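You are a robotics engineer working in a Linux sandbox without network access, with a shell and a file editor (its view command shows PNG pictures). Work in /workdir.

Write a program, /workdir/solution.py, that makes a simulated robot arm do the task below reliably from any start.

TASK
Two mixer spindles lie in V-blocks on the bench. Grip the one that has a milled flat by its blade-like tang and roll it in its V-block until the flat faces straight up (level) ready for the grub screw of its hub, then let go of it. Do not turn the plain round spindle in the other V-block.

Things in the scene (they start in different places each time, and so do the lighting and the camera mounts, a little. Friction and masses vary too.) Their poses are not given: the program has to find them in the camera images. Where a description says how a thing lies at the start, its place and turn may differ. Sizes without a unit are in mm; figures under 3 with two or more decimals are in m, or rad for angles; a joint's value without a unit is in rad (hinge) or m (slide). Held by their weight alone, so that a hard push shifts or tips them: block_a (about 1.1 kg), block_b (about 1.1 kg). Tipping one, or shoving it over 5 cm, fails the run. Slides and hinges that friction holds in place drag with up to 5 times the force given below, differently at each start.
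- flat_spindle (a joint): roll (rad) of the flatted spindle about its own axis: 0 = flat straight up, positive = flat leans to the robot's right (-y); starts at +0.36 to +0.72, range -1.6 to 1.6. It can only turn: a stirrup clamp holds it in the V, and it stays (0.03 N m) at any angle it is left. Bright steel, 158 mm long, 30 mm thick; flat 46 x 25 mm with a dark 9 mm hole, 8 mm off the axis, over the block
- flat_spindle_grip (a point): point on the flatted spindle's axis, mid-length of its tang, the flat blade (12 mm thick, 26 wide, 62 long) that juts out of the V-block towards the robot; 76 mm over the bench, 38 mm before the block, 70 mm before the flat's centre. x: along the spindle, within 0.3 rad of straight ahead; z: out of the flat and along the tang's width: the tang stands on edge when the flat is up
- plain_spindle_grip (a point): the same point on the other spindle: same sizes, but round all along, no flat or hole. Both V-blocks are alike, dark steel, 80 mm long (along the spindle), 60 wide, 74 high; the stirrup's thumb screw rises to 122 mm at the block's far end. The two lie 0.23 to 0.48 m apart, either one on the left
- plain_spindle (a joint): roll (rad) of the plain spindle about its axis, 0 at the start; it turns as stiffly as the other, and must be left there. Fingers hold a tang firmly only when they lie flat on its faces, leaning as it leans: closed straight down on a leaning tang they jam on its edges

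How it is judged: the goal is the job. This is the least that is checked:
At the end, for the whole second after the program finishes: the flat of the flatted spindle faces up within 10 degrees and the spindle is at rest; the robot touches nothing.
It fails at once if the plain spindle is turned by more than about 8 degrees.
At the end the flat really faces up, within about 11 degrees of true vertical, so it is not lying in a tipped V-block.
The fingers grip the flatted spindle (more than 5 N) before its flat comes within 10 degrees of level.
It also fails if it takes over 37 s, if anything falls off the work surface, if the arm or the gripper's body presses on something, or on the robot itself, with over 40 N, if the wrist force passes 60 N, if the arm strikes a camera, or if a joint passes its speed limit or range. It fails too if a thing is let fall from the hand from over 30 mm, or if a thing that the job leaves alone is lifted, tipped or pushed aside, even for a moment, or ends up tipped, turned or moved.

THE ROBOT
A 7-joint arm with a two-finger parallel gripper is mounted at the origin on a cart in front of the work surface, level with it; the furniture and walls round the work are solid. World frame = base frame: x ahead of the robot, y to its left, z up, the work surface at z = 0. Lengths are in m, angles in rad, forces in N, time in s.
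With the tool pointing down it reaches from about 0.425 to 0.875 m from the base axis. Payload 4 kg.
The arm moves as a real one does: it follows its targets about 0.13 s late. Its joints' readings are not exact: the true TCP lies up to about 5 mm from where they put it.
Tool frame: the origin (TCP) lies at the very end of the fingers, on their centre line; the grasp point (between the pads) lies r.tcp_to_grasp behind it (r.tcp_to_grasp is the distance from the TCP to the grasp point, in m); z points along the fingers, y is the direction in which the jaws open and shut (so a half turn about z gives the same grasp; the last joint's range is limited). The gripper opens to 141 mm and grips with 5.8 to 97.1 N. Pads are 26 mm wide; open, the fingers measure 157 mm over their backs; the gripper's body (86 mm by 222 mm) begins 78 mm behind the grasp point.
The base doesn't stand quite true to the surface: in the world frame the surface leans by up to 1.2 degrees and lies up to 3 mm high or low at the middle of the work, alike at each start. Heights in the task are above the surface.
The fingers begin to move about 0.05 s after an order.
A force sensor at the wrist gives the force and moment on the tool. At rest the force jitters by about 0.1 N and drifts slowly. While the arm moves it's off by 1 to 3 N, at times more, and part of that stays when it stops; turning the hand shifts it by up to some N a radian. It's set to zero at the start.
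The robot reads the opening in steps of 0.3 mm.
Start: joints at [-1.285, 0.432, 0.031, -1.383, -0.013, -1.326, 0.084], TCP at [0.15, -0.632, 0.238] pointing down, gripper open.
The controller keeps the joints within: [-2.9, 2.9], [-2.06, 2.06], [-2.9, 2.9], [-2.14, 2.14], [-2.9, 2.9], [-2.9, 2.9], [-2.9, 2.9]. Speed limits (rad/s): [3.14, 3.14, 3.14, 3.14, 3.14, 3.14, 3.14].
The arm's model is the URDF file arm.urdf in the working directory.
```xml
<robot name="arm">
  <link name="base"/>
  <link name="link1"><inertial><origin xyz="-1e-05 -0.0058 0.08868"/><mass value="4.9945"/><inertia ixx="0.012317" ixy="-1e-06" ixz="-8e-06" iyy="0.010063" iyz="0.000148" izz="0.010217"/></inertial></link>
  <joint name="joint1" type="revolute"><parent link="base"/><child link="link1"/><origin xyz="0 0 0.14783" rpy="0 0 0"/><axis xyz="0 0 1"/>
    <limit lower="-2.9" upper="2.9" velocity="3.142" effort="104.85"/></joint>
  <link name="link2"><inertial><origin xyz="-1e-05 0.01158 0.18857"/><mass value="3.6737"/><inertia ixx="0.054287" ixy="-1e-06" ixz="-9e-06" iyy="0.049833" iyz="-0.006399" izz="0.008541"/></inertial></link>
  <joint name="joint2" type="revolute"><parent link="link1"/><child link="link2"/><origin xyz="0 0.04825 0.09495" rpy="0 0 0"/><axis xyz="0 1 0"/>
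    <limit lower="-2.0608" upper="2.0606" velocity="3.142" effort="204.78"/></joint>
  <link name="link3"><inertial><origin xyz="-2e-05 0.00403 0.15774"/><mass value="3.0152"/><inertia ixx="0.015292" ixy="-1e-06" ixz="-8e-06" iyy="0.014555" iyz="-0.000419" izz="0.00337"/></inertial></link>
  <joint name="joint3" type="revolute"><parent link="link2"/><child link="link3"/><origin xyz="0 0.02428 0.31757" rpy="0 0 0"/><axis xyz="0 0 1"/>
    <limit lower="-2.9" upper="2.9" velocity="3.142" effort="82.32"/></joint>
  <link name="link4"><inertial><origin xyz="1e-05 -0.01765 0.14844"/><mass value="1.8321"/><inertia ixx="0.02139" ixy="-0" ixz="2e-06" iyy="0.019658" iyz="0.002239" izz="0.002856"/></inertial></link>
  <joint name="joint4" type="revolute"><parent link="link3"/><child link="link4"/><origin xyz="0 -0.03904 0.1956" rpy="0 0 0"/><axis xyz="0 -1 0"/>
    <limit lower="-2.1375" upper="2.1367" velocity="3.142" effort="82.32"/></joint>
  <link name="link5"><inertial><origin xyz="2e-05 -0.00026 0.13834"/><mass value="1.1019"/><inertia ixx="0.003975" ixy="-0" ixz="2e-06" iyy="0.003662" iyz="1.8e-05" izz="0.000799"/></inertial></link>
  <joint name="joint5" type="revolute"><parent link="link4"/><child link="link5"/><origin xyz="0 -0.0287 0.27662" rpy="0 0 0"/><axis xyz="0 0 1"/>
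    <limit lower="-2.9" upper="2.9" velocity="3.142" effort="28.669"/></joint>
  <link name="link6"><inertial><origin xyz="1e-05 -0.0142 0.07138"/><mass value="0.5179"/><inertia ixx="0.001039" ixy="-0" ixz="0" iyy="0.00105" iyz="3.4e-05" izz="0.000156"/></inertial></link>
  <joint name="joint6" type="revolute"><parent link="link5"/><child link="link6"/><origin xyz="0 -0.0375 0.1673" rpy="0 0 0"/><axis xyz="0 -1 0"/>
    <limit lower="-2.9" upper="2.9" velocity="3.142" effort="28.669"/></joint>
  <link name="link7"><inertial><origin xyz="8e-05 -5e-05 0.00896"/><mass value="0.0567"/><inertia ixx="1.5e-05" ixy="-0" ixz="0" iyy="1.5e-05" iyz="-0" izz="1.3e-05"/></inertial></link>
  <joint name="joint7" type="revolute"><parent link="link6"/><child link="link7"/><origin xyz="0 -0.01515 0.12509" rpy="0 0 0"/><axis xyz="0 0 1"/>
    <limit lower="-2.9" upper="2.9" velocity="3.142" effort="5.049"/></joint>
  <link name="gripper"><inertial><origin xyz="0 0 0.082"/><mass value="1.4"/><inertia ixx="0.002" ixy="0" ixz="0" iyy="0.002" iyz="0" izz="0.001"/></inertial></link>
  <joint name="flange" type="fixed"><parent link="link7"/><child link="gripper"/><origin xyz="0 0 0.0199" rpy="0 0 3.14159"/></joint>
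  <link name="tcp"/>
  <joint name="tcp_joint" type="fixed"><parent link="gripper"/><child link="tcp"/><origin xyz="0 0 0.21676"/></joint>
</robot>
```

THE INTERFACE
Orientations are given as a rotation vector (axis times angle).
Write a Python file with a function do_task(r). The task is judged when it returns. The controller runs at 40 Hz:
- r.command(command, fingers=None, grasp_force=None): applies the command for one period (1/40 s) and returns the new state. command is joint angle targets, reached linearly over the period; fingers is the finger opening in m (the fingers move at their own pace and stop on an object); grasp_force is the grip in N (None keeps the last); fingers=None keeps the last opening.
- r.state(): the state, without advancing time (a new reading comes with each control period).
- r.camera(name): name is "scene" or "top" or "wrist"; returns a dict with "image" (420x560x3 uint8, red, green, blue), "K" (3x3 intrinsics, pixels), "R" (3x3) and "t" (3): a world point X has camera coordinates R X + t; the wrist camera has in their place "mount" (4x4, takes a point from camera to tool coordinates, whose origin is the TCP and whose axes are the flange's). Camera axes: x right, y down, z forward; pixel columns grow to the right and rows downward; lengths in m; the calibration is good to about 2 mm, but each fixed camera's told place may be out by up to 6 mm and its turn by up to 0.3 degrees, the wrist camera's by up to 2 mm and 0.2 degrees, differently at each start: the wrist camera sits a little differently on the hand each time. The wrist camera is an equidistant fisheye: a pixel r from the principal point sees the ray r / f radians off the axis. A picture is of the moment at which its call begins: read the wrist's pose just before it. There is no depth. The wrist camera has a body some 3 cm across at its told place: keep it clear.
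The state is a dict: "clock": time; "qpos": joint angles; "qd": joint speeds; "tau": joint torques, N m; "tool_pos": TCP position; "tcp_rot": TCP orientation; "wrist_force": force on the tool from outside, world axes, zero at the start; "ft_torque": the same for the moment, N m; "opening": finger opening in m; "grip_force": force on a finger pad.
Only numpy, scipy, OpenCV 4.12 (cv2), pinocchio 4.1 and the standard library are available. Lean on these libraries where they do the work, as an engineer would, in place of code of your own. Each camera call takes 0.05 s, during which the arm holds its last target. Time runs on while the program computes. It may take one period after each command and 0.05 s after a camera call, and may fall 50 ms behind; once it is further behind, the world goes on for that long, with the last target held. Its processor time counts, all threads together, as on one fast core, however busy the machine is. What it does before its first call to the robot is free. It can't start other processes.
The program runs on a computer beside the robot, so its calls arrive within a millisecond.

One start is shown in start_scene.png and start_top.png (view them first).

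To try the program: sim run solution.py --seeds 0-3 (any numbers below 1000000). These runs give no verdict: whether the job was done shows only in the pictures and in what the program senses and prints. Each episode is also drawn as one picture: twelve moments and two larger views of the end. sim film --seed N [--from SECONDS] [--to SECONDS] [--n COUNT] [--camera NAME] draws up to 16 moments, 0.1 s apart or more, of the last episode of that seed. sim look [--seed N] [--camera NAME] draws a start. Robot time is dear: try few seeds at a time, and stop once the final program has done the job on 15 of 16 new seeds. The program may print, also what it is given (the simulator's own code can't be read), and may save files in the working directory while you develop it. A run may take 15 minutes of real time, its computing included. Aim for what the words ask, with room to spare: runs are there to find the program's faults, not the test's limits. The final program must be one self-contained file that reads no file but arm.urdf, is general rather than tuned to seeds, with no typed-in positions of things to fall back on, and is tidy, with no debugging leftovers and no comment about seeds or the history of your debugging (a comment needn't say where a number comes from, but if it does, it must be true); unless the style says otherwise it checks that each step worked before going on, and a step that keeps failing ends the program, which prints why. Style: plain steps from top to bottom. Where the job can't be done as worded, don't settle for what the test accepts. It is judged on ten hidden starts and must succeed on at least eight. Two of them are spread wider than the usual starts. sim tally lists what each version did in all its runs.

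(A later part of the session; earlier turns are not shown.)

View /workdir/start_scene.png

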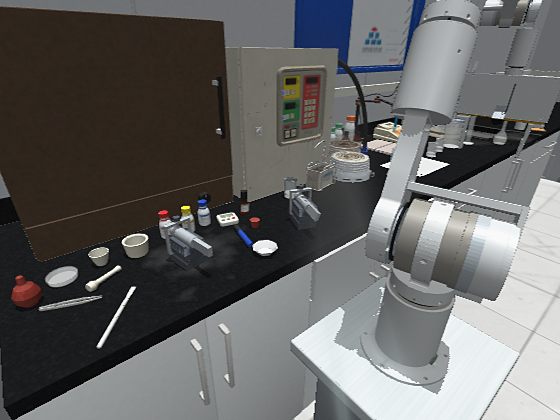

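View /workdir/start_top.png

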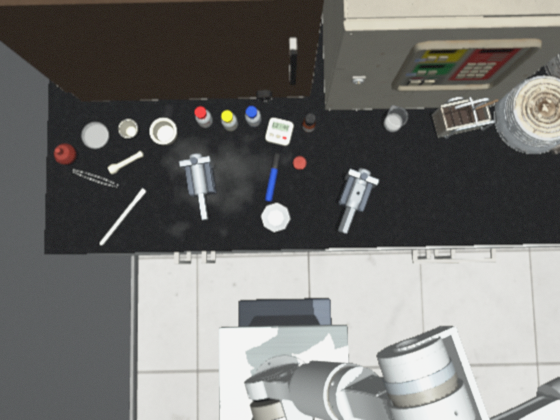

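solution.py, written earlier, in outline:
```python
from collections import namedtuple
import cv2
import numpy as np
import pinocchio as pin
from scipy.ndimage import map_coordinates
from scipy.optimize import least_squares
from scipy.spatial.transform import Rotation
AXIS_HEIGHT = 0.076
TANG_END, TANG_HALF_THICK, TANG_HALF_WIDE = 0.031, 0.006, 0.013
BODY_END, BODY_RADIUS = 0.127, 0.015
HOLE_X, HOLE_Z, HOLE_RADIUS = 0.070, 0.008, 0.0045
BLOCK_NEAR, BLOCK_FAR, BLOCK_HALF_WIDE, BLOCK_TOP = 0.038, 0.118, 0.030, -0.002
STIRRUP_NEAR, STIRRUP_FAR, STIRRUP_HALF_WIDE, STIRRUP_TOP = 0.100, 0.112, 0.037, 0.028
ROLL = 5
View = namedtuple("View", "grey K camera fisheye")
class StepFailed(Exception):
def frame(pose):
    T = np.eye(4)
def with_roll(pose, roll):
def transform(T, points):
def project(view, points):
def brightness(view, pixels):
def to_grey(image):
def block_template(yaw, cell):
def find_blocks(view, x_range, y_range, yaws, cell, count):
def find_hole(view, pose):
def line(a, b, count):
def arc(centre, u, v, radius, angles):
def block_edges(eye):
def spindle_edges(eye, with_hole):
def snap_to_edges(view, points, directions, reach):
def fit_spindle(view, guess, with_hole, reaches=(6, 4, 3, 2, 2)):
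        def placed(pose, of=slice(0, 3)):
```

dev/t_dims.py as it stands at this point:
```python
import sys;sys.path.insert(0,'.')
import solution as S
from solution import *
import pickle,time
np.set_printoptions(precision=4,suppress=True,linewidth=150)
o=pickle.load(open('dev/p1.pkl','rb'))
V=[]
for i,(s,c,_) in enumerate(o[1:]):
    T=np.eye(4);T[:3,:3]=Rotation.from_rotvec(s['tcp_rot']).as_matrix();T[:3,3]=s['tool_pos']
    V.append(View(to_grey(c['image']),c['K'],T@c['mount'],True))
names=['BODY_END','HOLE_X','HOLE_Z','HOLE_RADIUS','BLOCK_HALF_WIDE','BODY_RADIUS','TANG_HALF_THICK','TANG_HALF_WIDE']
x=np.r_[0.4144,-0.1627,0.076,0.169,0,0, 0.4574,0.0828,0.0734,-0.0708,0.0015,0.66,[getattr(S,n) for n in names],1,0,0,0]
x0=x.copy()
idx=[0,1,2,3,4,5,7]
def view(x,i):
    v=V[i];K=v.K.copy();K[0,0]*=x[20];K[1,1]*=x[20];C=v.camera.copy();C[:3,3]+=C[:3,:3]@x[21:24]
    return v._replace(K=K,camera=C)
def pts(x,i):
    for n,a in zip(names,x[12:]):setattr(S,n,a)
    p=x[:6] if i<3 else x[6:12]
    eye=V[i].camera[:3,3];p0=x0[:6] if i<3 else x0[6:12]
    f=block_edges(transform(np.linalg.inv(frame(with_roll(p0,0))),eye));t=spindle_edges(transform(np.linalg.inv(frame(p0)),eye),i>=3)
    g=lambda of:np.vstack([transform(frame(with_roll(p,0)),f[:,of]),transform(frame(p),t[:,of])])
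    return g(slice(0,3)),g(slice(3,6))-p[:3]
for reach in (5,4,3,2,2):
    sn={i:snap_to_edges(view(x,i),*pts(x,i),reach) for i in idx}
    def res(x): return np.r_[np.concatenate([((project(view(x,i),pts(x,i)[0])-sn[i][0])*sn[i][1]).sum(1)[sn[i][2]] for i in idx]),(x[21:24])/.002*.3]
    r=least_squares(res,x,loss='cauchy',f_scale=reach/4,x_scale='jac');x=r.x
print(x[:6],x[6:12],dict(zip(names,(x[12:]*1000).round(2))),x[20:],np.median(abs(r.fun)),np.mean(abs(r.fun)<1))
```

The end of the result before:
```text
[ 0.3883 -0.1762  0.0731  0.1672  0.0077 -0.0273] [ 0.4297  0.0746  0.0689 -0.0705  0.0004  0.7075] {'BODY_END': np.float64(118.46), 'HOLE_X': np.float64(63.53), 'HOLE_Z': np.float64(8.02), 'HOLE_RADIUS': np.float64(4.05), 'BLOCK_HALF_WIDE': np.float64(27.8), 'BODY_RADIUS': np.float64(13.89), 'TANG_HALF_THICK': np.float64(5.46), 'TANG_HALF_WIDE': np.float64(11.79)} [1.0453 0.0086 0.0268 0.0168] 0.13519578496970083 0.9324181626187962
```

```bash
cd /workdir; sed -i 's|(x\[21:24\])/.002\*.3\]|np.tile(x[21:24]/.002*.05,40),np.tile((x[20]-1)*FW,40)]|; s|^idx=|FW=float(sys.argv[1]);idx=|' dev/t_dims.py; python3 dev/t_dims.py 1000; python3 dev/t_dims.py 1
```

```text
[ 0.4134 -0.1672  0.0759  0.1679  0.025  -0.0242] [ 0.4552  0.0784  0.0699 -0.0707  0.002   0.7087] {'BODY_END': np.float64(125.44), 'HOLE_X': np.float64(68.1), 'HOLE_Z': np.float64(8.56), 'HOLE_RADIUS': np.float64(4.23), 'BLOCK_HALF_WIDE': np.float64(29.3), 'BODY_RADIUS': np.float64(14.61), 'TANG_HALF_THICK': np.float64(5.73), 'TANG_HALF_WIDE': np.float64(12.55)} [1.     0.0042 0.0009 0.0062] 0.13360611400827607 0.9414941494149415
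[ 0.4113 -0.1669  0.0749  0.1671  0.0087 -0.0271] [ 0.454   0.0789  0.0703 -0.0707  0.0006  0.7074] {'BODY_END': np.float64(121.11), 'HOLE_X': np.float64(65.23), 'HOLE_Z': np.float64(8.23), 'HOLE_RADIUS': np.float64(4.12), 'BLOCK_HALF_WIDE': np.float64(28.37), 'BODY_RADIUS': np.float64(14.15), 'TANG_HALF_THICK': np.float64(5.56), 'TANG_HALF_WIDE': np.float64(12.09)} [1.0349 0.0032 0.0034 0.0062] 0.14873037876567896 0.9522091974752029
```

```bash
cd /workdir; cat > solution.py <<'E'
"""Roll the flatted mixer spindle in its V-block until its flat faces up.

The top camera finds both blocks roughly. The wrist camera tells the spindles apart by the
hole and measures the flatted one's axis and roll. The hand leans as the tang leans, grips it,
turns about the spindle's axis, lets go, and looks again to check the result.

A spindle's pose is the vector (x, y, z, yaw, pitch, roll) of its grip point. In its own
frame x runs along the spindle, away from the robot, and z out of the flat.
"""
from collections import namedtuple
from itertools import product

import cv2
import numpy as np
import pinocchio as pin
from scipy.ndimage import map_coordinates
from scipy.optimize import least_squares
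from scipy.spatial.transform import Rotation

# The spindle and its block (m), from the grip point.
AXIS_HEIGHT = 0.076
TANG_END, TANG_HALF_THICK, TANG_HALF_WIDE = 0.031, 0.006, 0.013
BODY_END, BODY_RADIUS = 0.127, 0.015
HOLE_X, HOLE_Z, HOLE_RADIUS = 0.070, 0.0085, 0.0045
BLOCK_NEAR, BLOCK_FAR, BLOCK_HALF_WIDE, BLOCK_TOP = 0.038, 0.118, 0.030, -0.002
STIRRUP_NEAR, STIRRUP_FAR, STIRRUP_HALF_WIDE, STIRRUP_TOP = 0.100, 0.112, 0.037, 0.030
SCREW_RADIUS, SCREW_TOP = 0.009, 0.046

# The gripper's body as a box in the tool frame (m).
HAND_CENTRE, HAND_HALF_SIZE = np.array([0, 0, -0.153]), np.array([0.043, 0.111, 0.064])

SURVEY_GAP = 0.11           # fingertips to spindle axis for an overview
HOVER_GAP = 0.035           # the same for a close look
OPENING = 0.04
GRIP_FORCE = 25.0
LEVEL_TOLERANCE = np.radians(3)
PERIOD = 0.025
LAST_TRY_START = 23.0       # a later try would not end within the time allowed

ROLL = 5

View = namedtuple("View", "grey K camera fisheye")


class StepFailed(Exception):
    """A step did not work; the message says why."""


# ---------------------------------------------------------------- geometry

def rigid(rotation, position):
    T = np.eye(4)
    T[:3, :3], T[:3, 3] = rotation, position
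    return T


def frame(pose):
    """4x4 transform of a spindle pose."""
    return rigid(pin.rpy.rpyToMatrix(pose[5], pose[4], pose[3]), pose[:3])


def with_roll(pose, roll):
    return np.r_[pose[:ROLL], roll]


def transform(T, points):
    return points @ T[:3, :3].T + T[:3, 3]


def hand_pose(pose, tilt, gap):
    """Tool pose with the pads parallel to the tang's faces and the TCP `gap` short of the axis.

    `tilt` swings the hand in the plane of the tang; positive moves the wrist away from the robot.
    """
    rotation = pin.rpy.rpyToMatrix(0, tilt, 0) @ np.diag([1.0, -1, -1])
    return frame(pose) @ rigid(rotation, -gap * rotation[:, 2])


def project(view, points):
    """Pixels of world points."""
    p = transform(np.linalg.inv(view.camera), points)
    if view.fisheye:
        off_axis = np.maximum(np.hypot(p[..., :1], p[..., 1:2]), 1e-9)
        ray = p[..., :2] * np.arctan2(off_axis, p[..., 2:]) / off_axis
    else:
        ray = p[..., :2] / p[..., 2:]
    return ray @ view.K[:2, :2].T + view.K[:2, 2]


def brightness(view, pixels):
    return map_coordinates(view.grey, [pixels[..., 1], pixels[..., 0]], order=1, mode="nearest")


# ---------------------------------------------------------------- finding the blocks

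def to_grey(image):
    """Darkest colour channel: steel stays bright and coloured clutter goes dark."""
    return image.min(axis=2).astype(np.float32)


def block_template(yaw, cell, radius):
    """A spindle in its block as seen from above, centred on the hole's place, and its mask."""
    steps = np.arange(-radius, radius + 1) * cell
    u, v = np.meshgrid(steps, steps, indexing="ij")
    x = HOLE_X + u * np.cos(yaw) + v * np.sin(yaw)
    y = abs(v * np.cos(yaw) - u * np.sin(yaw))
    picture = np.zeros(x.shape, np.float32)
    mask = np.zeros(x.shape, np.float32)
    for near, far, half_wide, shade in [(BLOCK_NEAR, BLOCK_FAR, BLOCK_HALF_WIDE, 0.5),
                                        (-TANG_END, TANG_END, 0.008, 0.9),
                                        (TANG_END, BODY_END, BODY_RADIUS, 1.0),
                                        (STIRRUP_NEAR, STIRRUP_FAR, STIRRUP_HALF_WIDE, 1.0)]:
        picture[(x > near) & (x < far) & (y < half_wide)] = shade
        mask[(x > near - 0.008) & (x < far + 0.014) & (y < half_wide + 0.014)] = 1
    return cv2.GaussianBlur(picture, (0, 0), 1.0), mask


def find_blocks(view, low, high, yaws, cell, count):
    """The best `count` matches, as (score, rough pose), centred between corners `low` and `high`."""
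    radius = int(0.11 / cell)
    pad = radius * cell
    xs, ys = (np.arange(a - pad, b + pad, cell) for a, b in zip(low, high))
    plane = np.stack(np.meshgrid(xs, ys, [AXIS_HEIGHT + HOLE_Z], indexing="ij"), -1)[:, :, 0]
    plan = cv2.GaussianBlur(np.sqrt(brightness(view, project(view, plane))), (0, 0), 0.7)
    # Removing wide bright areas keeps the floor from hiding a tang that overhangs the bench.
    wide = np.ones((2 * int(0.04 / cell) + 1,) * 2, np.uint8)
    plan = cv2.morphologyEx(plan, cv2.MORPH_TOPHAT, wide)
    scores = []
    for yaw in yaws:
        picture, mask = block_template(yaw, cell, radius)
        scores.append(cv2.matchTemplate(plan, picture, cv2.TM_CCOEFF_NORMED, mask=mask))
    scores = np.nan_to_num(np.array(scores), nan=0, posinf=0, neginf=0)
    found = []
    for _ in range(count):
        k, i, j = np.unravel_index(scores.argmax(), scores.shape)
        x, y, yaw = xs[i] + pad, ys[j] + pad, yaws[k]
        pose = [x - HOLE_X * np.cos(yaw), y - HOLE_X * np.sin(yaw), AXIS_HEIGHT, yaw, 0, 0]
        found.append((scores[k, i, j], np.array(pose)))
        apart = int(2 * STIRRUP_HALF_WIDE / cell)
        scores[:, max(i - apart, 0):i + apart, max(j - apart, 0):j + apart] = 0
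    return found


def find_hole(view, pose):
    """The roll that best puts a dark hole on the spindle, and the hole's contrast (0 to 1)."""
    angles = np.linspace(0, 2 * np.pi, 12, endpoint=False)
    circle = np.c_[np.cos(angles), np.sin(angles), 0 * angles] * HOLE_RADIUS
    rings = np.array([HOLE_X, 0, HOLE_Z]) + np.array([0.5 * circle, 1.5 * circle])
    rolls = np.arange(-1.2, 1.2, 0.04)
    contrasts = []
    for roll in rolls:
        points = transform(frame(with_roll(pose, roll)), rings)
        inside, outside = brightness(view, project(view, points))
        contrasts.append(1 - (inside.mean() + 1) / (np.percentile(outside, 30) + 1))
    best = max(contrasts)
    return np.median(rolls[np.array(contrasts) > best - 0.03]), best


# ---------------------------------------------------------------- measuring a spindle
# An edge point is a row (position, direction), with the steel on the direction's left.

def line(a, b, count):
    """Edge points along a straight line."""
    a, b = np.array(a, float), np.array(b, float)
    share = (np.arange(count)[:, None] + 0.5) / count
    return np.hstack([a + share * (b - a), np.tile((b - a) / np.linalg.norm(b - a), (count, 1))])


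def arc(centre, u, v, radius, angles):
    """Edge points on a circle, turning from direction u towards v."""
    c, s = np.cos(angles)[:, None], np.sin(angles)[:, None]
    return np.hstack([centre + radius * (c * u + s * v), c * v - s * u])


def body_edges(eye):
    """The outline of the round body, seen from `eye` in the spindle's frame."""
    along = np.array([1.0, 0, 0])
    distance = np.hypot(eye[1], eye[2])
    up = np.array([0, eye[1], eye[2]]) / distance
    left = np.cross(up, along)
    end_side = up if eye[0] < BODY_END else -up
    edges = [arc(BODY_END * along, end_side, left, BODY_RADIUS, np.linspace(-1.1, 1.1, 12))]
    grazing = np.arccos(BODY_RADIUS / distance)
    for side in (-1, 1):
        rim = BODY_RADIUS * (np.cos(grazing) * up + side * np.sin(grazing) * left)
        for ends, count in [((TANG_END + 0.002, STIRRUP_NEAR - 0.012), 20),
                            ((BODY_END - 0.007, BODY_END - 0.001), 5)]:
            edges.append(line(*[x * along + rim for x in ends[::-side]], count))
    return np.vstack(edges)


def tang_edges(eye):
    """The outline of the tang, seen from `eye` in the spindle's frame."""
    corners = np.array(list(product((-1, 1), repeat=2))) * (TANG_HALF_THICK, TANG_HALF_WIDE)
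    distance = np.hypot(eye[1], eye[2])
    up = eye[1:] / distance
    leftness = corners @ (up[1], -up[0]) / (distance - corners @ up)
    left, right, top = leftness.argmax(), leftness.argmin(), (corners @ up).argmax()
    near, far = -TANG_END + 0.003, TANG_END - 0.007
    edges = [line((far, *corners[left]), (near, *corners[left]), 20),
             line((near, *corners[right]), (far, *corners[right]), 20)]
    for a, b in [(left, top), (top, right)]:
        if a != b:
            edges.append(line((-TANG_END, *corners[a]), (-TANG_END, *corners[b]), 5))
    return np.vstack(edges)


def hole_edges(_eye):
    """The rim of the hole."""
    return arc(np.array([HOLE_X, 0, HOLE_Z]), np.array([0, 1.0, 0]), np.array([1.0, 0, 0]),
               HOLE_RADIUS, np.linspace(0, 2 * np.pi, 24, endpoint=False))


def snap_to_edges(view, T, edges, reach):
    """Search `reach` pixels across each edge point, placed by T, for a step in brightness.

    Returns the pixels found, the edge normals, and which points had a clear step.
    """
    pixels = project(view, transform(T, edges[:, :3]))
    along = project(view, transform(T, edges[:, :3] + 1e-4 * edges[:, 3:])) - pixels
    along /= np.linalg.norm(along, axis=1, keepdims=True)
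    normals = np.c_[-along[:, 1], along[:, 0]]
    offsets = np.arange(-reach - 1, reach + 1.01, 0.25)
    samples = pixels[:, None] + offsets[:, None] * normals[:, None]
    profile = np.mean([brightness(view, samples + k * along[:, None]) for k in (-1, 0, 1)], axis=0)
    inner, outer = profile[:, :-8], profile[:, 8:]
    # The steel is usually the brighter side, so the opposite step counts for less.
    step = np.maximum(inner - outer, 0.4 * (outer - inner))
    peak = (step / (inner + outer + 40)).argmax(axis=1)[:, None]
    height = np.take_along_axis(step, peak, axis=1)
    weights = np.maximum(step - height / 2, 0) * (abs(np.arange(step.shape[1]) - peak) <= 6) + 1e-9
    shift = weights @ offsets[4:-4] / weights.sum(axis=1)
    return pixels + shift[:, None] * normals, normals, height[:, 0] > 12


def fit_spindle(views, guess, parts=(body_edges, tang_edges, hole_edges)):
    """Fit the spindle's outline to wrist pictures: the pose, and the share of edges that agree."""
    spread = np.array([0.01, 0.01, 0.003, 0.1, 0.01, 0.3])
    pose = guess
    for reach in (6, 4, 3, 2, 2):
        matches = []
        for view in views:
            eye = transform(np.linalg.inv(frame(pose)), view.camera[:3, 3])
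            edges = np.vstack([part(eye) for part in parts])
            matches.append((view, edges[:, :3], *snap_to_edges(view, frame(pose), edges, reach)))

        def misses(p):
            return np.concatenate([
                ((project(view, transform(frame(p), points)) - found) * normals).sum(axis=1)[clear]
                for view, points, found, normals, clear in matches])

        def residuals(p):
            miss, scale = misses(p), reach / 4
            robust = np.sign(miss) * scale * np.sqrt(np.log1p((miss / scale) ** 2))
            return np.r_[robust, (p - guess) / spread]

        pose = least_squares(residuals, pose, x_scale=spread, max_nfev=10).x
    return pose, np.sum(abs(misses(pose)) < 1) / sum(len(match[1]) for match in matches)


def camera_side_error(view, tool, opening):
    """How far the camera sits along the tool's y from its told place, judged by the fingertips."""
    errors = []
    for side in (-1, 1):
        edges = line(*[(side * x, side * opening / 2, 0) for x in (-0.008, 0.008)], 12)
        found, normals, clear = snap_to_edges(view, tool, edges, 6)
        if clear.sum() < 4:
            return None
        expected, moved = (project(view, transform(tool, edges[:, :3] + (0, y, 0))) for y in (0, 0.001))
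        pixels_per_metre = ((moved - expected) * normals).sum(axis=1) / 0.001
        errors.append(np.median((((expected - found) * normals).sum(axis=1) / pixels_per_metre)[clear]))
    return np.mean(errors) if abs(errors[0] - errors[1]) < 0.0015 else None


# ---------------------------------------------------------------- the arm

class Arm:
    """Kinematics, guarded motions and the wrist camera."""

    def __init__(self, robot):
        self.robot = robot
        self.model = pin.buildModelFromUrdf("arm.urdf")
        self.data = self.model.createData()
        self.tcp = self.model.getFrameId("tcp")
        self.target = np.array(robot.state()["qpos"])
        self.side_errors = []

    def forward(self, q):
        pin.framesForwardKinematics(self.model, self.data, q)
        return self.data.oMf[self.tcp].homogeneous

    def inverse(self, T, q, margin=0.03):
        """Joints for tool pose T, searched from q with joint 3 kept still; None if out of reach."""
        moving = np.arange(7) != 2
        q = q.copy()
        for _ in range(60):
            now = self.forward(q)
            error = np.r_[T[:3, 3] - now[:3, 3], pin.log3(T[:3, :3] @ now[:3, :3].T)]
            if np.linalg.norm(error) < 1e-5:
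                return q if np.all(abs(q) < self.model.upperPositionLimit - margin) else None
            J = pin.computeFrameJacobian(self.model, self.data, q, self.tcp, pin.LOCAL_WORLD_ALIGNED)
            J = J[:, moving]
            step = J.T @ np.linalg.solve(J @ J.T + 1e-5 * np.eye(6), error)
            q[moving] += step * min(1, 0.3 / abs(step).max())
        return None

    def reaches(self, poses):
        """Whether all the tool poses can be reached with room left in every joint."""
        return all(self.inverse(T, self.target, margin=0.07) is not None for T in poses)

    def solve(self, T, q):
        q = self.inverse(T, q)
        if q is None:
            raise StepFailed("a pose is out of the arm's reach")
        return q

    def run(self, path, force_limit):
        """Play joint targets, stopping at an unexpected force, and wait for the arm to arrive."""
        force_before = self.robot.state()["wrist_force"]
        for q in path:
            self.target = q
            state = self.robot.command(q)
            if np.linalg.norm(state["wrist_force"] - force_before) > force_limit:
                self.target = np.array(state["qpos"])
                raise StepFailed("the hand met an unexpected force")
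        goal = self.forward(self.target)[:3, 3]
        for _ in range(30):
            state = self.robot.command(self.target)
            miss = np.linalg.norm(state["tool_pos"] - goal)
            if miss < 0.0004 and abs(state["qd"]).max() < 0.015:
                break
        if miss > 0.005:
            raise StepFailed("the arm did not arrive where it was sent")

    def travel(self, T):
        """Move to T along a straight line in joint space."""
        change = self.solve(T, self.target) - self.target
        duration = 0.7 + 1.1 * abs(change).max()
        self.run([self.target + s * change for s in ease(duration)], force_limit=25)

    def follow(self, pose_at, duration, force_limit=15):
        """Move the tool along pose_at(s) as s goes from 0 to 1."""
        path = [self.target]
        for s in ease(duration):
            path.append(self.solve(pose_at(s), path[-1]))
        self.run(path, force_limit)

    def move(self, T, duration):
        """Move the TCP to T along a straight line."""
        start = self.forward(self.target)
        turn = pin.log3(T[:3, :3] @ start[:3, :3].T)
        self.follow(lambda s: rigid(pin.exp3(s * turn) @ start[:3, :3],
                                    (1 - s) * start[:3, 3] + s * T[:3, 3]), duration)

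    def set_fingers(self, opening, duration):
        """Bring the fingers gently to `opening` and return the state once they have had time."""
        start = self.robot.state()["opening"]
        for s in np.r_[ease(duration), np.ones(10)]:
            state = self.robot.command(self.target, fingers=start + s * (opening - start))
        return state

    def look(self):
        """A wrist picture, with the camera's place corrected by where it sees the fingertips."""
        state = self.robot.state()
        shot = self.robot.camera("wrist")
        tool = rigid(Rotation.from_rotvec(state["tcp_rot"]).as_matrix(), state["tool_pos"])
        view = View(to_grey(shot["image"]), shot["K"], tool @ shot["mount"], True)
        error = camera_side_error(view, tool, state["opening"])
        if error is not None:
            self.side_errors.append(error)
        shift = np.median(self.side_errors) if self.side_errors else 0
        return view._replace(camera=tool @ rigid(np.eye(3), (0, shift, 0)) @ shot["mount"])


def ease(duration):
    """Minimum-jerk progress from 0 to 1, one value per control period."""
    s = np.linspace(0, 1, int(duration / PERIOD) + 1)[1:]
    return s ** 3 * (10 - 15 * s + 6 * s ** 2)


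# ---------------------------------------------------------------- planning

def block_points(pose):
    """Points on the upper edges of a block with its spindle and stirrup."""
    boxes = [(-TANG_END, TANG_END, TANG_HALF_THICK, TANG_HALF_WIDE),
             (TANG_END, BODY_END, 0.7 * BODY_RADIUS, BODY_RADIUS),
             (BLOCK_NEAR, BLOCK_FAR, BLOCK_HALF_WIDE, BLOCK_TOP),
             (STIRRUP_NEAR, STIRRUP_FAR, STIRRUP_HALF_WIDE, STIRRUP_TOP),
             (STIRRUP_NEAR - 0.003, STIRRUP_FAR + 0.003, SCREW_RADIUS, SCREW_TOP)]
    points = [(x, y, top) for near, far, half_wide, top in boxes
              for x in np.linspace(near, far, 6) for y in (-half_wide, 0, half_wide)]
    return transform(frame(with_roll(pose, 0)), np.array(points))


def clearance(tools, points):
    """Least distance from the gripper's body, at any of the tool poses, to any of the points."""
    local = np.array([transform(np.linalg.inv(T), points) for T in tools])
    return np.linalg.norm(np.maximum(abs(local - HAND_CENTRE) - HAND_HALF_SIZE, 0), axis=-1).min()


def choose_tilt(arm, pose, others, grip_gap):
    """A tilt for the whole roll: in reach, clear of the blocks, and away from the back wall."""
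    obstacles = np.vstack([block_points(p) for p in [pose, *others]])
    options = []
    for tilt in np.arange(-0.2, 0.66, 0.04):
        tools = [hand_pose(with_roll(pose, roll), tilt, gap)
                 for roll in np.linspace(pose[ROLL], 0, 4) for gap in (grip_gap, HOVER_GAP)]
        if len(options) < 5 and arm.reaches(tools):
            options.append((clearance(tools, obstacles), tilt))
    if not options:
        raise StepFailed("the tang is out of reach at its lean")
    room, tilt = max(options, key=lambda option: min(option[0], 0.015))
    if room < 0.002:
        raise StepFailed("there is no room for the hand to lean beside the other block")
    return tilt


def overview_pose(arm, pose):
    """The most upright reachable tool pose high above a spindle."""
    for tilt in np.arange(0, 0.6, 0.05):
        T = hand_pose(with_roll(pose, 0), tilt, SURVEY_GAP)
        if arm.reaches([T]):
            return T
    raise StepFailed("a block is out of reach")


# ---------------------------------------------------------------- the steps

def locate_blocks(robot):
    """Rough poses of the blocks from the top camera, right to left."""
    for _ in range(3):
        shot = robot.camera("top")
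        view = View(to_grey(shot["image"]), shot["K"], np.linalg.inv(rigid(shot["R"], shot["t"])), False)
        matches = find_blocks(view, (0.34, -0.5), (0.70, 0.5), np.arange(-0.9, 0.91, 0.06), 0.003, 2)
        poses = [pose for score, pose in matches if score > 0.73]
        if poses:
            return sorted(poses, key=lambda pose: pose[1])
    raise StepFailed("the top camera shows no V-block")


def survey(arm, rough):
    """Look down on a spindle from high up: its pose, and whether it is the flatted one."""
    arm.travel(overview_pose(arm, rough))
    for _ in range(2):
        view = arm.look()
        centre = transform(frame(rough), np.array([HOLE_X, 0, 0]))[:2]
        yaws = rough[3] + np.arange(-0.14, 0.15, 0.02)
        _, pose = find_blocks(view, centre - 0.03, centre + 0.03, yaws, 0.002, 1)[0]
        # The tang's outline depends on the roll, so a few rolls are tried.
        fits = [fit_spindle([view], with_roll(pose, roll), (body_edges, tang_edges)) for roll in (0, 0.5)]
        pose, agreement = max(fits, key=lambda fit: fit[1])
        roll, contrast = find_hole(view, pose)
        flatted = contrast > 0.35
        if flatted:
            pose, agreement = fit_spindle([view], with_roll(pose, roll))
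        if agreement > 0.5:
            return pose, flatted
    raise StepFailed("the wrist camera cannot make out the spindle")


def pick_flatted(arm, blocks):
    """The flatted spindle's pose, and the poses of the other blocks."""
    blocks = list(blocks)
    for i, rough in enumerate(blocks):
        blocks[i], flatted = survey(arm, rough)
        if flatted:
            return blocks[i], blocks[:i] + blocks[i + 1:]
    raise StepFailed("no spindle shows a hole")


def measure_axis(arm, pose, tilt):
    """Refine the pose from close above both ends of the roll; the hand is left leaning."""
    arm.move(hand_pose(with_roll(pose, 0), tilt, HOVER_GAP), 1.0)
    upright = arm.look()
    arm.follow(lambda s: hand_pose(with_roll(pose, s * pose[ROLL]), tilt, HOVER_GAP),
               0.6 + 1.5 * abs(pose[ROLL]))
    refined, agreement = fit_spindle([upright, arm.look()], pose)
    if agreement < 0.5 or np.linalg.norm(refined[:3] - pose[:3]) > 0.012:
        raise StepFailed("the close pictures do not agree on the spindle's pose")
    return refined


def grip_tang(arm, pose, tilt, grip_gap):
    """Straddle the tang and close on it; its thickness shows that the pads lie flat."""
    arm.move(hand_pose(pose, tilt, grip_gap), 1.1)
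    arm.set_fingers(2 * TANG_HALF_THICK - 0.002, 0.8)
    state = arm.set_fingers(0, 0.1)
    if abs(state["opening"] - 2 * TANG_HALF_THICK) > 0.002 or state["grip_force"] < GRIP_FORCE / 2:
        raise StepFailed(f"no flat grip on the tang (opening {state['opening'] * 1000:.1f} mm)")


def roll_level(arm, pose, tilt, grip_gap):
    """Turn the hand about the spindle's axis until the flat is up."""
    arm.follow(lambda s: hand_pose(with_roll(pose, (1 - s) * pose[ROLL]), tilt, grip_gap),
               1.0 + 3.5 * abs(pose[ROLL]), force_limit=30)


def let_go(arm):
    """Open the fingers and draw them back along their own length."""
    if arm.set_fingers(OPENING, 0.5)["opening"] < OPENING - 0.005:
        raise StepFailed("the fingers did not open")
    arm.move(arm.forward(arm.target) @ rigid(np.eye(3), (0, 0, -0.05)), 0.8)


def do_task(r):
    arm = Arm(r)
    grip_gap = -r.tcp_to_grasp
    r.command(arm.target, fingers=OPENING, grasp_force=GRIP_FORCE)
    try:
        pose, others = pick_flatted(arm, locate_blocks(r))
        for _ in range(3):
            print(f"The flat leans {np.degrees(pose[ROLL]):.1f} degrees.")
            tilt = choose_tilt(arm, pose, others, grip_gap)
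            try:
                pose = measure_axis(arm, pose, tilt)
                grip_tang(arm, pose, tilt, grip_gap)
                roll_level(arm, pose, tilt, grip_gap)
            except StepFailed as failure:
                print(f"This try failed: {failure}.")
            let_go(arm)
            pose, flatted = survey(arm, pose)
            if not flatted:
                raise StepFailed("the flat is no longer in sight")
            if abs(pose[ROLL]) < LEVEL_TOLERANCE:
                print(f"Done: the flat is {np.degrees(pose[ROLL]):.1f} degrees from level.")
                return
            if r.state()["clock"] > LAST_TRY_START:
                break
        raise StepFailed(f"out of tries or time with the flat at {np.degrees(pose[ROLL]):.1f} degrees")
    except StepFailed as failure:
        print(f"Stopped: {failure}.")
E
cat > dev/tail.py <<'E'

import pickle as _pk, time as _time
_do=do_task
_log=dict(states=[],shots=[],fits=[],marks=[])
class _R:
    def __init__(s,r): s.r=r; s.tcp_to_grasp=r.tcp_to_grasp
    def state(s): return s.r.state()
    def command(s,q,**k):
        st=s.r.command(q,**k); _log['states'].append((np.array(q),st)); return st
    def camera(s,n):
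        st=s.r.state(); c=s.r.camera(n); _log['shots'].append((n,st,c)); return c
def _wrap(name,show):
    f=globals()[name]
    def g(*a,**k):
        t0=_rr.state(); out=f(*a,**k); t1=_rr.state()
        _log['marks'].append((name,t0['clock'],t1['clock']))
        if name=='fit_spindle': _log['fits'].append((len(_log['shots']),a[0],out))
        print(f"{t1['clock']:.1f} {name}",show(out,t0,t1)); return out
    globals()[name]=g
def do_task(r):
    global _rr; _rr=r
    np.set_printoptions(precision=4,suppress=True,linewidth=170,legacy='1.25')
    for n in ('fit_spindle','find_hole','camera_side_error','choose_tilt'): _wrap(n,lambda o,a,b:o)
    for n in ('grip_tang','roll_level','let_go'): _wrap(n,lambda o,a,b:((b['wrist_force']-a['wrist_force']).round(1),b['opening'],round(b['grip_force'],1)))
    try: _do(_R(r))
    finally: _pk.dump(_log,open(f"dev/log_{_time.time_ns()}.pkl",'wb'))
E
cat > dev/t_reach.py <<'E'
import sys;sys.path.insert(0,'.')
from solution import *
import pickle,time
np.set_printoptions(precision=4,suppress=True,linewidth=150)
d=pickle.load(open('dev/p0.pkl','rb'));c=d['top']
class R:
    def state(s):return d['s']
arm=Arm(R());q0=arm.target
for s in range(40):
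    v=View(to_grey(cv2.imread(f'dev/top_{s}.png')),c['K'],np.linalg.inv(rigid(c['R'],c['t'])),False)
    f=sorted([p for a,p in find_blocks(v,(0.34,-.5),(.7,0.5),np.arange(-0.9,0.91,0.06),0.003,2)],key=lambda p:p[1])
    out=[]
    for i in (0,1):
        arm.target=q0;arm.target=arm.solve(overview_pose(arm,f[i]),q0)
        p=with_roll(f[i],.72)
        try:
            t=choose_tilt(arm,p,[f[1-i]],-.0115);T=hand_pose(p,t,-.0115);q=arm.solve(T,arm.target)
            arm.forward(q);wx=arm.data.oMi[6].translation[0]
            out.append(f"tilt {t:.2f} cl {clearance([T],block_points(f[1-i])):.3f} wx {wx:.2f} {q.round(1)}")
        except StepFailed as e: out.append(str(e))
    print(s,*out,sep=' | ')
o=pickle.load(open('dev/p1.pkl','rb'));V=[]
for i,(s,c,_) in enumerate(o[1:]):
    T=rigid(Rotation.from_rotvec(s['tcp_rot']).as_matrix(),s['tool_pos'])
    V.append(View(to_grey(c['image']),c['K'],T@c['mount'],True));print(camera_side_error(V[-1],T,s['opening']))
g=np.array([0.4574,0.0828,0.0734,-0.0708,0.0015,0.66])
for vs in ([3],[4],[5],[7],[4,7],[4,5]): print(vs,fit_spindle([V[i] for i in vs],g))
E
python3 dev/t_reach.py
```

```text
0 | tilt 0.08 cl 0.210 wx 0.50 [-0.6  0.6  0.  -1.7  0.4 -1.4 -1. ] | tilt 0.00 cl 0.018 wx 0.46 [-0.3  0.4  0.  -2.   0.8 -1.  -0.8]
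1 | tilt -0.04 cl 0.326 wx 0.56 [-0.6  0.7  0.  -1.5  0.3 -1.6 -1.3] | tilt 0.00 cl 0.077 wx 0.45 [-0.1  0.4  0.  -2.1  1.  -0.9 -0.7]
2 | tilt 0.00 cl 0.254 wx 0.52 [-0.4  0.6  0.  -1.8  0.6 -1.3 -0.9] | tilt 0.16 cl 0.100 wx 0.46 [ 0.1  0.4  0.  -2.1  0.9 -1.  -0.6]
3 | tilt 0.08 cl 0.188 wx 0.43 [-0.6  0.5  0.  -1.9  0.6 -1.2 -0.8] | tilt 0.28 cl 0.055 wx 0.46 [-0.2  0.4  0.  -2.   1.  -0.9 -0.4]
4 | tilt 0.28 cl 0.358 wx 0.51 [-0.7  0.7  0.  -1.6  0.1 -1.6 -1.1] | tilt 0.08 cl 0.135 wx 0.48 [-0.1  0.4  0.  -2.   0.8 -1.1 -0.7]
5 | tilt -0.12 cl 0.460 wx 0.44 [-0.8  0.6  0.  -1.6  0.5 -1.4 -1.1] | tilt 0.16 cl 0.265 wx 0.47 [ 0.2  0.4  0.  -2.   0.8 -1.1 -0.6]
6 | tilt -0.04 cl 0.287 wx 0.49 [-0.5  0.6  0.  -1.8  0.6 -1.3 -0.9] | tilt 0.28 cl 0.135 wx 0.47 [ 0.1  0.4  0.  -2.   0.9 -1.1 -0.5]
7 | tilt 0.00 cl 0.367 wx 0.35 [-0.7  0.4  0.  -2.   0.9 -1.  -0.7] | tilt 0.08 cl 0.200 wx 0.45 [ 0.2  0.4  0.  -2.1  0.9 -0.9 -0.6]
8 | tilt 0.12 cl 0.417 wx 0.36 [-0.8  0.5  0.  -1.9  0.6 -1.3 -0.8] | tilt -0.04 cl 0.225 wx 0.46 [ 0.1  0.4  0.  -2.1  0.9 -0.9 -0.7]
9 | tilt -0.20 cl 0.296 wx 0.41 [-0.7  0.6  0.  -1.8  0.9 -1.1 -0.9] | tilt 0.00 cl 0.128 wx 0.52 [-0.1  0.5  0.  -1.9  0.7 -1.2 -0.8]
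10 | tilt 0.08 cl 0.364 wx 0.48 [-0.7  0.6  0.  -1.7  0.4 -1.4 -1. ] | tilt 0.20 cl 0.179 wx 0.46 [ 0.1  0.4  0.  -2.1  0.9 -1.  -0.5]
11 | tilt 0.12 cl 0.275 wx 0.33 [-0.8  0.4  0.  -2.   0.8 -1.1 -0.7] | tilt 0.52 cl 0.127 wx 0.47 [-0.   0.5  0.  -2.   0.9 -1.1 -0.4]
12 | tilt -0.08 cl 0.213 wx 0.55 [-0.5  0.6  0.  -1.7  0.5 -1.4 -1. ] | tilt 0.28 cl 0.092 wx 0.46 [-0.   0.4  0.  -2.   1.2 -0.8 -0.3]
13 | tilt 0.00 cl 0.287 wx 0.56 [-0.4  0.6  0.  -1.7  0.5 -1.4 -1. ] | tilt 0.40 cl 0.127 wx 0.46 [ 0.2  0.5  0.  -2.   1.  -1.  -0.4]
14 | tilt 0.16 cl 0.323 wx 0.40 [-0.8  0.6  0.  -1.8  0.4 -1.4 -0.9] | tilt -0.04 cl 0.113 wx 0.47 [-0.2  0.4  0.  -2.   0.9 -1.  -0.8]
15 | tilt 0.00 cl 0.371 wx 0.31 [-0.9  0.5  0.  -1.9  0.7 -1.2 -0.8] | tilt 0.00 cl 0.186 wx 0.47 [-0.1  0.4  0.  -2.   1.  -0.9 -0.6]
16 | tilt -0.20 cl 0.351 wx 0.42 [-0.9  0.7  0.  -1.5  0.6 -1.4 -1. ] | tilt 0.08 cl 0.185 wx 0.46 [-0.3  0.4  0.  -2.   0.8 -1.1 -0.7]
17 | tilt -0.20 cl 0.289 wx 0.45 [-0.7  0.6  0.  -1.7  0.8 -1.2 -0.9] | tilt -0.12 cl 0.113 wx 0.52 [-0.2  0.5  0.  -1.9  0.8 -1.1 -0.9]
18 | tilt 0.00 cl 0.379 wx 0.43 [-0.7  0.5  0.  -1.8  0.6 -1.3 -0.9] | tilt 0.36 cl 0.227 wx 0.45 [ 0.2  0.4  0.  -2.1  0.9 -1.1 -0.5]
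19 | tilt 0.00 cl 0.220 wx 0.43 [-0.6  0.5  0.  -1.9  0.7 -1.2 -0.8] | tilt 0.00 cl 0.061 wx 0.46 [-0.2  0.4  0.  -2.   0.9 -1.  -0.7]
20 | tilt -0.20 cl 0.332 wx 0.47 [-0.7  0.6  0.  -1.7  0.6 -1.3 -1. ] | tilt -0.04 cl 0.157 wx 0.46 [-0.   0.4  0.  -2.1  1.  -0.9 -0.7]
21 | tilt 0.12 cl 0.326 wx 0.33 [-0.8  0.4  0.  -2.1  0.8 -1.1 -0.7] | tilt 0.20 cl 0.163 wx 0.46 [ 0.1  0.4  0.  -2.   1.  -0.9 -0.4]
22 | tilt 0.08 cl 0.146 wx 0.54 [-0.4  0.6  0.  -1.7  0.5 -1.4 -0.9] | there is no room for the hand to lean beside the other block
23 | tilt 0.08 cl 0.251 wx 0.40 [-0.5  0.4  0.  -2.   0.8 -1.  -0.7] | tilt 0.08 cl 0.084 wx 0.46 [ 0.1  0.4  0.  -2.   0.9 -1.  -0.6]
24 | tilt -0.20 cl 0.408 wx 0.49 [-0.7  0.7  0.  -1.6  0.6 -1.4 -1.1] | tilt 0.00 cl 0.225 wx 0.45 [ 0.1  0.4  0.  -2.1  1.  -0.9 -0.6]
25 | tilt 0.00 cl 0.299 wx 0.51 [-0.6  0.7  0.  -1.6  0.4 -1.5 -1.1] | tilt -0.04 cl 0.080 wx 0.46 [-0.1  0.4  0.  -2.   1.  -0.8 -0.6]
26 | tilt -0.04 cl 0.272 wx 0.34 [-0.8  0.4  0.  -2.   0.9 -1.  -0.8] | tilt -0.12 cl 0.127 wx 0.57 [-0.   0.6  0.  -1.8  0.7 -1.2 -0.9]
27 | tilt 0.08 cl 0.131 wx 0.42 [-0.5  0.4  0.  -2.   0.8 -1.1 -0.7] | there is no room for the hand to lean beside the other block
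28 | tilt -0.20 cl 0.431 wx 0.49 [-0.8  0.8  0.  -1.4  0.5 -1.5 -1.2] | tilt 0.56 cl 0.265 wx 0.47 [ 0.   0.5  0.  -2.   1.  -1.1 -0.4]
29 | tilt -0.08 cl 0.243 wx 0.52 [-0.6  0.6  0.  -1.7  0.5 -1.4 -1. ] | tilt 0.48 cl 0.106 wx 0.47 [-0.1  0.5  0.  -2.   0.8 -1.2 -0.5]
30 | tilt -0.20 cl 0.372 wx 0.43 [-0.8  0.6  0.  -1.7  0.7 -1.2 -1. ] | tilt -0.04 cl 0.196 wx 0.47 [-0.   0.4  0.  -2.   1.  -0.9 -0.7]
31 | tilt -0.20 cl 0.307 wx 0.54 [-0.6  0.7  0.  -1.5  0.5 -1.4 -1.1] | tilt -0.12 cl 0.115 wx 0.46 [-0.1  0.4  0.  -2.   1.  -0.8 -0.7]
32 | tilt -0.20 cl 0.348 wx 0.51 [-0.7  0.7  0.  -1.6  0.7 -1.3 -1. ] | tilt 0.32 cl 0.214 wx 0.47 [ 0.   0.4  0.  -2.   0.9 -1.1 -0.5]
33 | tilt 0.08 cl 0.397 wx 0.40 [-0.8  0.6  0.  -1.7  0.4 -1.4 -1. ] | tilt 0.16 cl 0.195 wx 0.49 [-0.   0.5  0.  -2.   0.7 -1.2 -0.7]
34 | tilt -0.20 cl 0.367 wx 0.53 [-0.7  0.7  0.  -1.5  0.5 -1.5 -1.1] | tilt 0.04 cl 0.173 wx 0.47 [ 0.   0.4  0.  -2.   1.  -0.9 -0.6]
35 | tilt -0.20 cl 0.278 wx 0.54 [-0.7  0.7  0.  -1.5  0.6 -1.4 -1.1] | tilt 0.08 cl 0.135 wx 0.46 [-0.2  0.4  0.  -2.1  0.9 -1.  -0.7]
36 | tilt 0.08 cl 0.297 wx 0.45 [-0.7  0.6  0.  -1.7  0.4 -1.4 -1. ] | tilt -0.08 cl 0.079 wx 0.46 [-0.2  0.4  0.  -2.   0.9 -0.9 -0.8]
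37 | tilt 0.20 cl 0.178 wx 0.60 [-0.3  0.7  0.  -1.6  0.3 -1.5 -1. ] | tilt 0.36 cl 0.032 wx 0.47 [-0.1  0.5  0.  -2.   0.8 -1.1 -0.5]
38 | tilt -0.12 cl 0.448 wx 0.33 [-1.   0.6  0.  -1.7  0.5 -1.4 -1.1] | tilt 0.00 cl 0.242 wx 0.51 [-0.1  0.5  0.  -1.9  0.8 -1.1 -0.8]
39 | tilt 0.04 cl 0.252 wx 0.38 [-0.8  0.5  0.  -1.9  0.6 -1.2 -0.8] | tilt 0.16 cl 0.098 wx 0.45 [-0.2  0.4  0.  -2.1  0.9 -1.  -0.5]
-0.000525744846485608
-0.000779446516528788
-0.0007384341473842149
-0.0008065447370405837
-0.0008095890514229086
-6.598120162413943e-05
None
-0.0007978421180975654
[3] (array([ 0.4575,  0.0826,  0.0738, -0.0714,  0.0004,  0.6555]), np.float64(0.9779411764705882))
[4] (array([ 0.4571,  0.0828,  0.0734, -0.0709, -0.0022,  0.6617]), np.float64(0.8970588235294118))
[5] (array([ 0.4568,  0.081 ,  0.0742, -0.0738, -0.001 ,  0.6929]), np.float64(0.9117647058823529))
[7] (array([ 0.4568,  0.081 ,  0.0742, -0.074 , -0.0013,  0.6894]), np.float64(0.9264705882352942))
[4, 7] (array([ 0.4565,  0.0829,  0.0714, -0.0694,  0.0048,  0.693 ]), np.float64(0.8272058823529411))
[4, 5] (array([ 0.4565,  0.0829,  0.0714, -0.0692,  0.0049,  0.6957]), np.float64(0.8198529411764706))
```

```bash
cd /workdir; cat solution.py dev/tail.py > logged.py; sim run logged.py --seeds 0-1
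```

```text
seed 0: ran (19.6 s, 0.92 s of it while the program computed)
  peaks (forces smoothed over 0.04 s; joint_speed as a share of its limit): {'wrist_N': 12.85, 'joint_speed': 0.4}
  printed:
    3.1 camera_side_error -0.000737700835382197
    3.1 fit_spindle (array([ 0.4138, -0.1619,  0.0768,  0.1661,  0.0034, -0.0091]), 1.0)
    3.2 fit_spindle (array([ 0.4137, -0.1614,  0.077 ,  0.1605,  0.0031,  0.0928]), 1.0)
    3.2 find_hole (-0.8399999999999996, -0.008402586)
    5.5 camera_side_error -0.0007785196945547926
    5.6 fit_spindle (array([ 0.4586,  0.083 ,  0.071 , -0.0655,  0.0018, -0.5546]), 0.9196428571428571)
    5.6 fit_spindle (array([ 0.458 ,  0.0834,  0.0744, -0.0712,  0.0042,  0.6409]), 0.9910714285714286)
    5.6 find_hole (0.7200000000000017, 0.7702274)
    5.6 fit_spindle (array([ 0.4577,  0.0834,  0.074 , -0.0716,  0.0032,  0.6491]), 0.9411764705882353)
    The flat leans 37.2 degrees.
    5.7 choose_tilt 2.7755575615628914e-17
    6.9 camera_side_error -0.0007324586807313425
    9.2 camera_side_error -0.0007495741843605045
    9.2 fit_spindle (array([ 0.4567,  0.0837,  0.0716, -0.0704, -0.0023,  0.6691]), 0.8639705882352942)
    11.8 grip_tang (array([-0.7,  0.3,  0.9]), 0.011865, 24.9)
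    15.3 roll_level (array([3.6, 0.3, 1.5]), 0.011865, 25.0)
    17.0 let_go (array([-2.8, -1.1, -3.3]), 0.040002, 0.0)
    18.1 camera_side_error -0.0007899575702036701
    18.2 fit_spindle (array([ 0.4569,  0.0832,  0.0747, -0.0658,  0.0037,  0.0074]), 0.8303571428571429)
    18.2 fit_spindle (array([ 0.4569,  0.0838,  0.0746, -0.0697,  0.0037,  0.0793]), 0.7946428571428571)
    18.2 find_hole (1.1102230246251565e-15, 0.6769362)
    18.2 fit_spindle (array([ 0.4565,  0.0833,  0.0744, -0.0658,  0.0018,  0.0068]), 0.8308823529411765)
    Done: the flat is 0.4 degrees from level.
seed 1: ran (26.87 s, 1.0 s of it while the program computed)
  peaks (forces smoothed over 0.04 s; joint_speed as a share of its limit): {'wrist_N': 15.37, 'joint_speed': 0.36}
  printed:
    3.1 camera_side_error 0.0012069708642500317
    3.2 fit_spindle (array([ 0.3904, -0.2272,  0.0766,  0.6019,  0.0037,  0.3287]), 0.9196428571428571)
    3.2 fit_spindle (array([ 0.3904, -0.2272,  0.0766,  0.6019,  0.0037,  0.3299]), 0.9196428571428571)
    3.2 find_hole (0.38000000000000145, 0.641819)
    3.2 fit_spindle (array([ 0.3899, -0.2276,  0.0759,  0.6018,  0.0018,  0.3333]), 0.8970588235294118)
    The flat leans 19.1 degrees.
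    3.3 choose_tilt 0.1600000000000001
    4.9 camera_side_error 0.0011002665716915636
    6.2 camera_side_error 0.0011865833963990945
    6.2 fit_spindle (array([ 0.39  , -0.2267,  0.077 ,  0.6022,  0.0026,  0.3532]), 0.7977941176470589)
    8.9 grip_tang (array([-0.4, -0.1,  1.3]), 0.011865, 25.0)
    11.9 roll_level (array([ 0.7,  0.8, 14. ]), 0.011865, 25.0)
    13.6 let_go (array([ -0.3,  -0.7, -15.5]), 0.040002, 0.0)
    15.2 camera_side_error 0.0011590954353450623
    15.3 fit_spindle (array([ 0.3902, -0.2273,  0.0771,  0.6063,  0.0027,  0.0265]), 0.8125)
    15.4 fit_spindle (array([ 0.3899, -0.2269,  0.0771,  0.6025,  0.0024,  0.0725]), 0.8303571428571429)
    15.4 find_hole (0.08000000000000118, 0.6113589)
    15.4 fit_spindle (array([ 0.3896, -0.2271,  0.0772,  0.6025,  0.0008,  0.072 ]), 0.8529411764705882)
    The flat leans 4.1 degrees.
    15.4 choose_tilt 0.1600000000000001
    17.2 camera_side_error 0.0011018096439918777
    18.1 camera_side_error 0.0011279513312150524
    18.2 fit_spindle (array([ 0.3897, -0.227 ,  0.0748,  0.6047, -0.002 ,  0.0105]), 0.7352941176470589)
    20.8 grip_tang (array([ 0.2, -0.7, -0.6]), 0.011865, 25.0)
    21.9 roll_level (array([-0.2,  1.4, 13.4]), 0.011865, 25.0)
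    23.7 let_go (array([  0. ,  -0.9, -13.2]), 0.040002, 0.0)
    25.4 camera_side_error 0.001165764193975172
    25.4 fit_spindle (array([ 0.3906, -0.2267,  0.0738,  0.6039,  0.0039,  0.02  ]), 0.7857142857142857)
    25.5 fit_spindle (array([ 0.39  , -0.2266,  0.0759,  0.6007,  0.0032,  0.0742]), 0.7946428571428571)
    25.5 find_hole (0.060000000000001164, 0.609391)
    25.5 fit_spindle (array([ 0.3898, -0.2275,  0.0768,  0.6047,  0.0024,  0.0249]), 0.8455882352941176)
    Done: the flat is 1.4 degrees from level.
seed 0 drawn, picture: /workdir/pics/film_4_0.png
seed 1 drawn, picture: /workdir/pics/film_4_1.png
2 run
```

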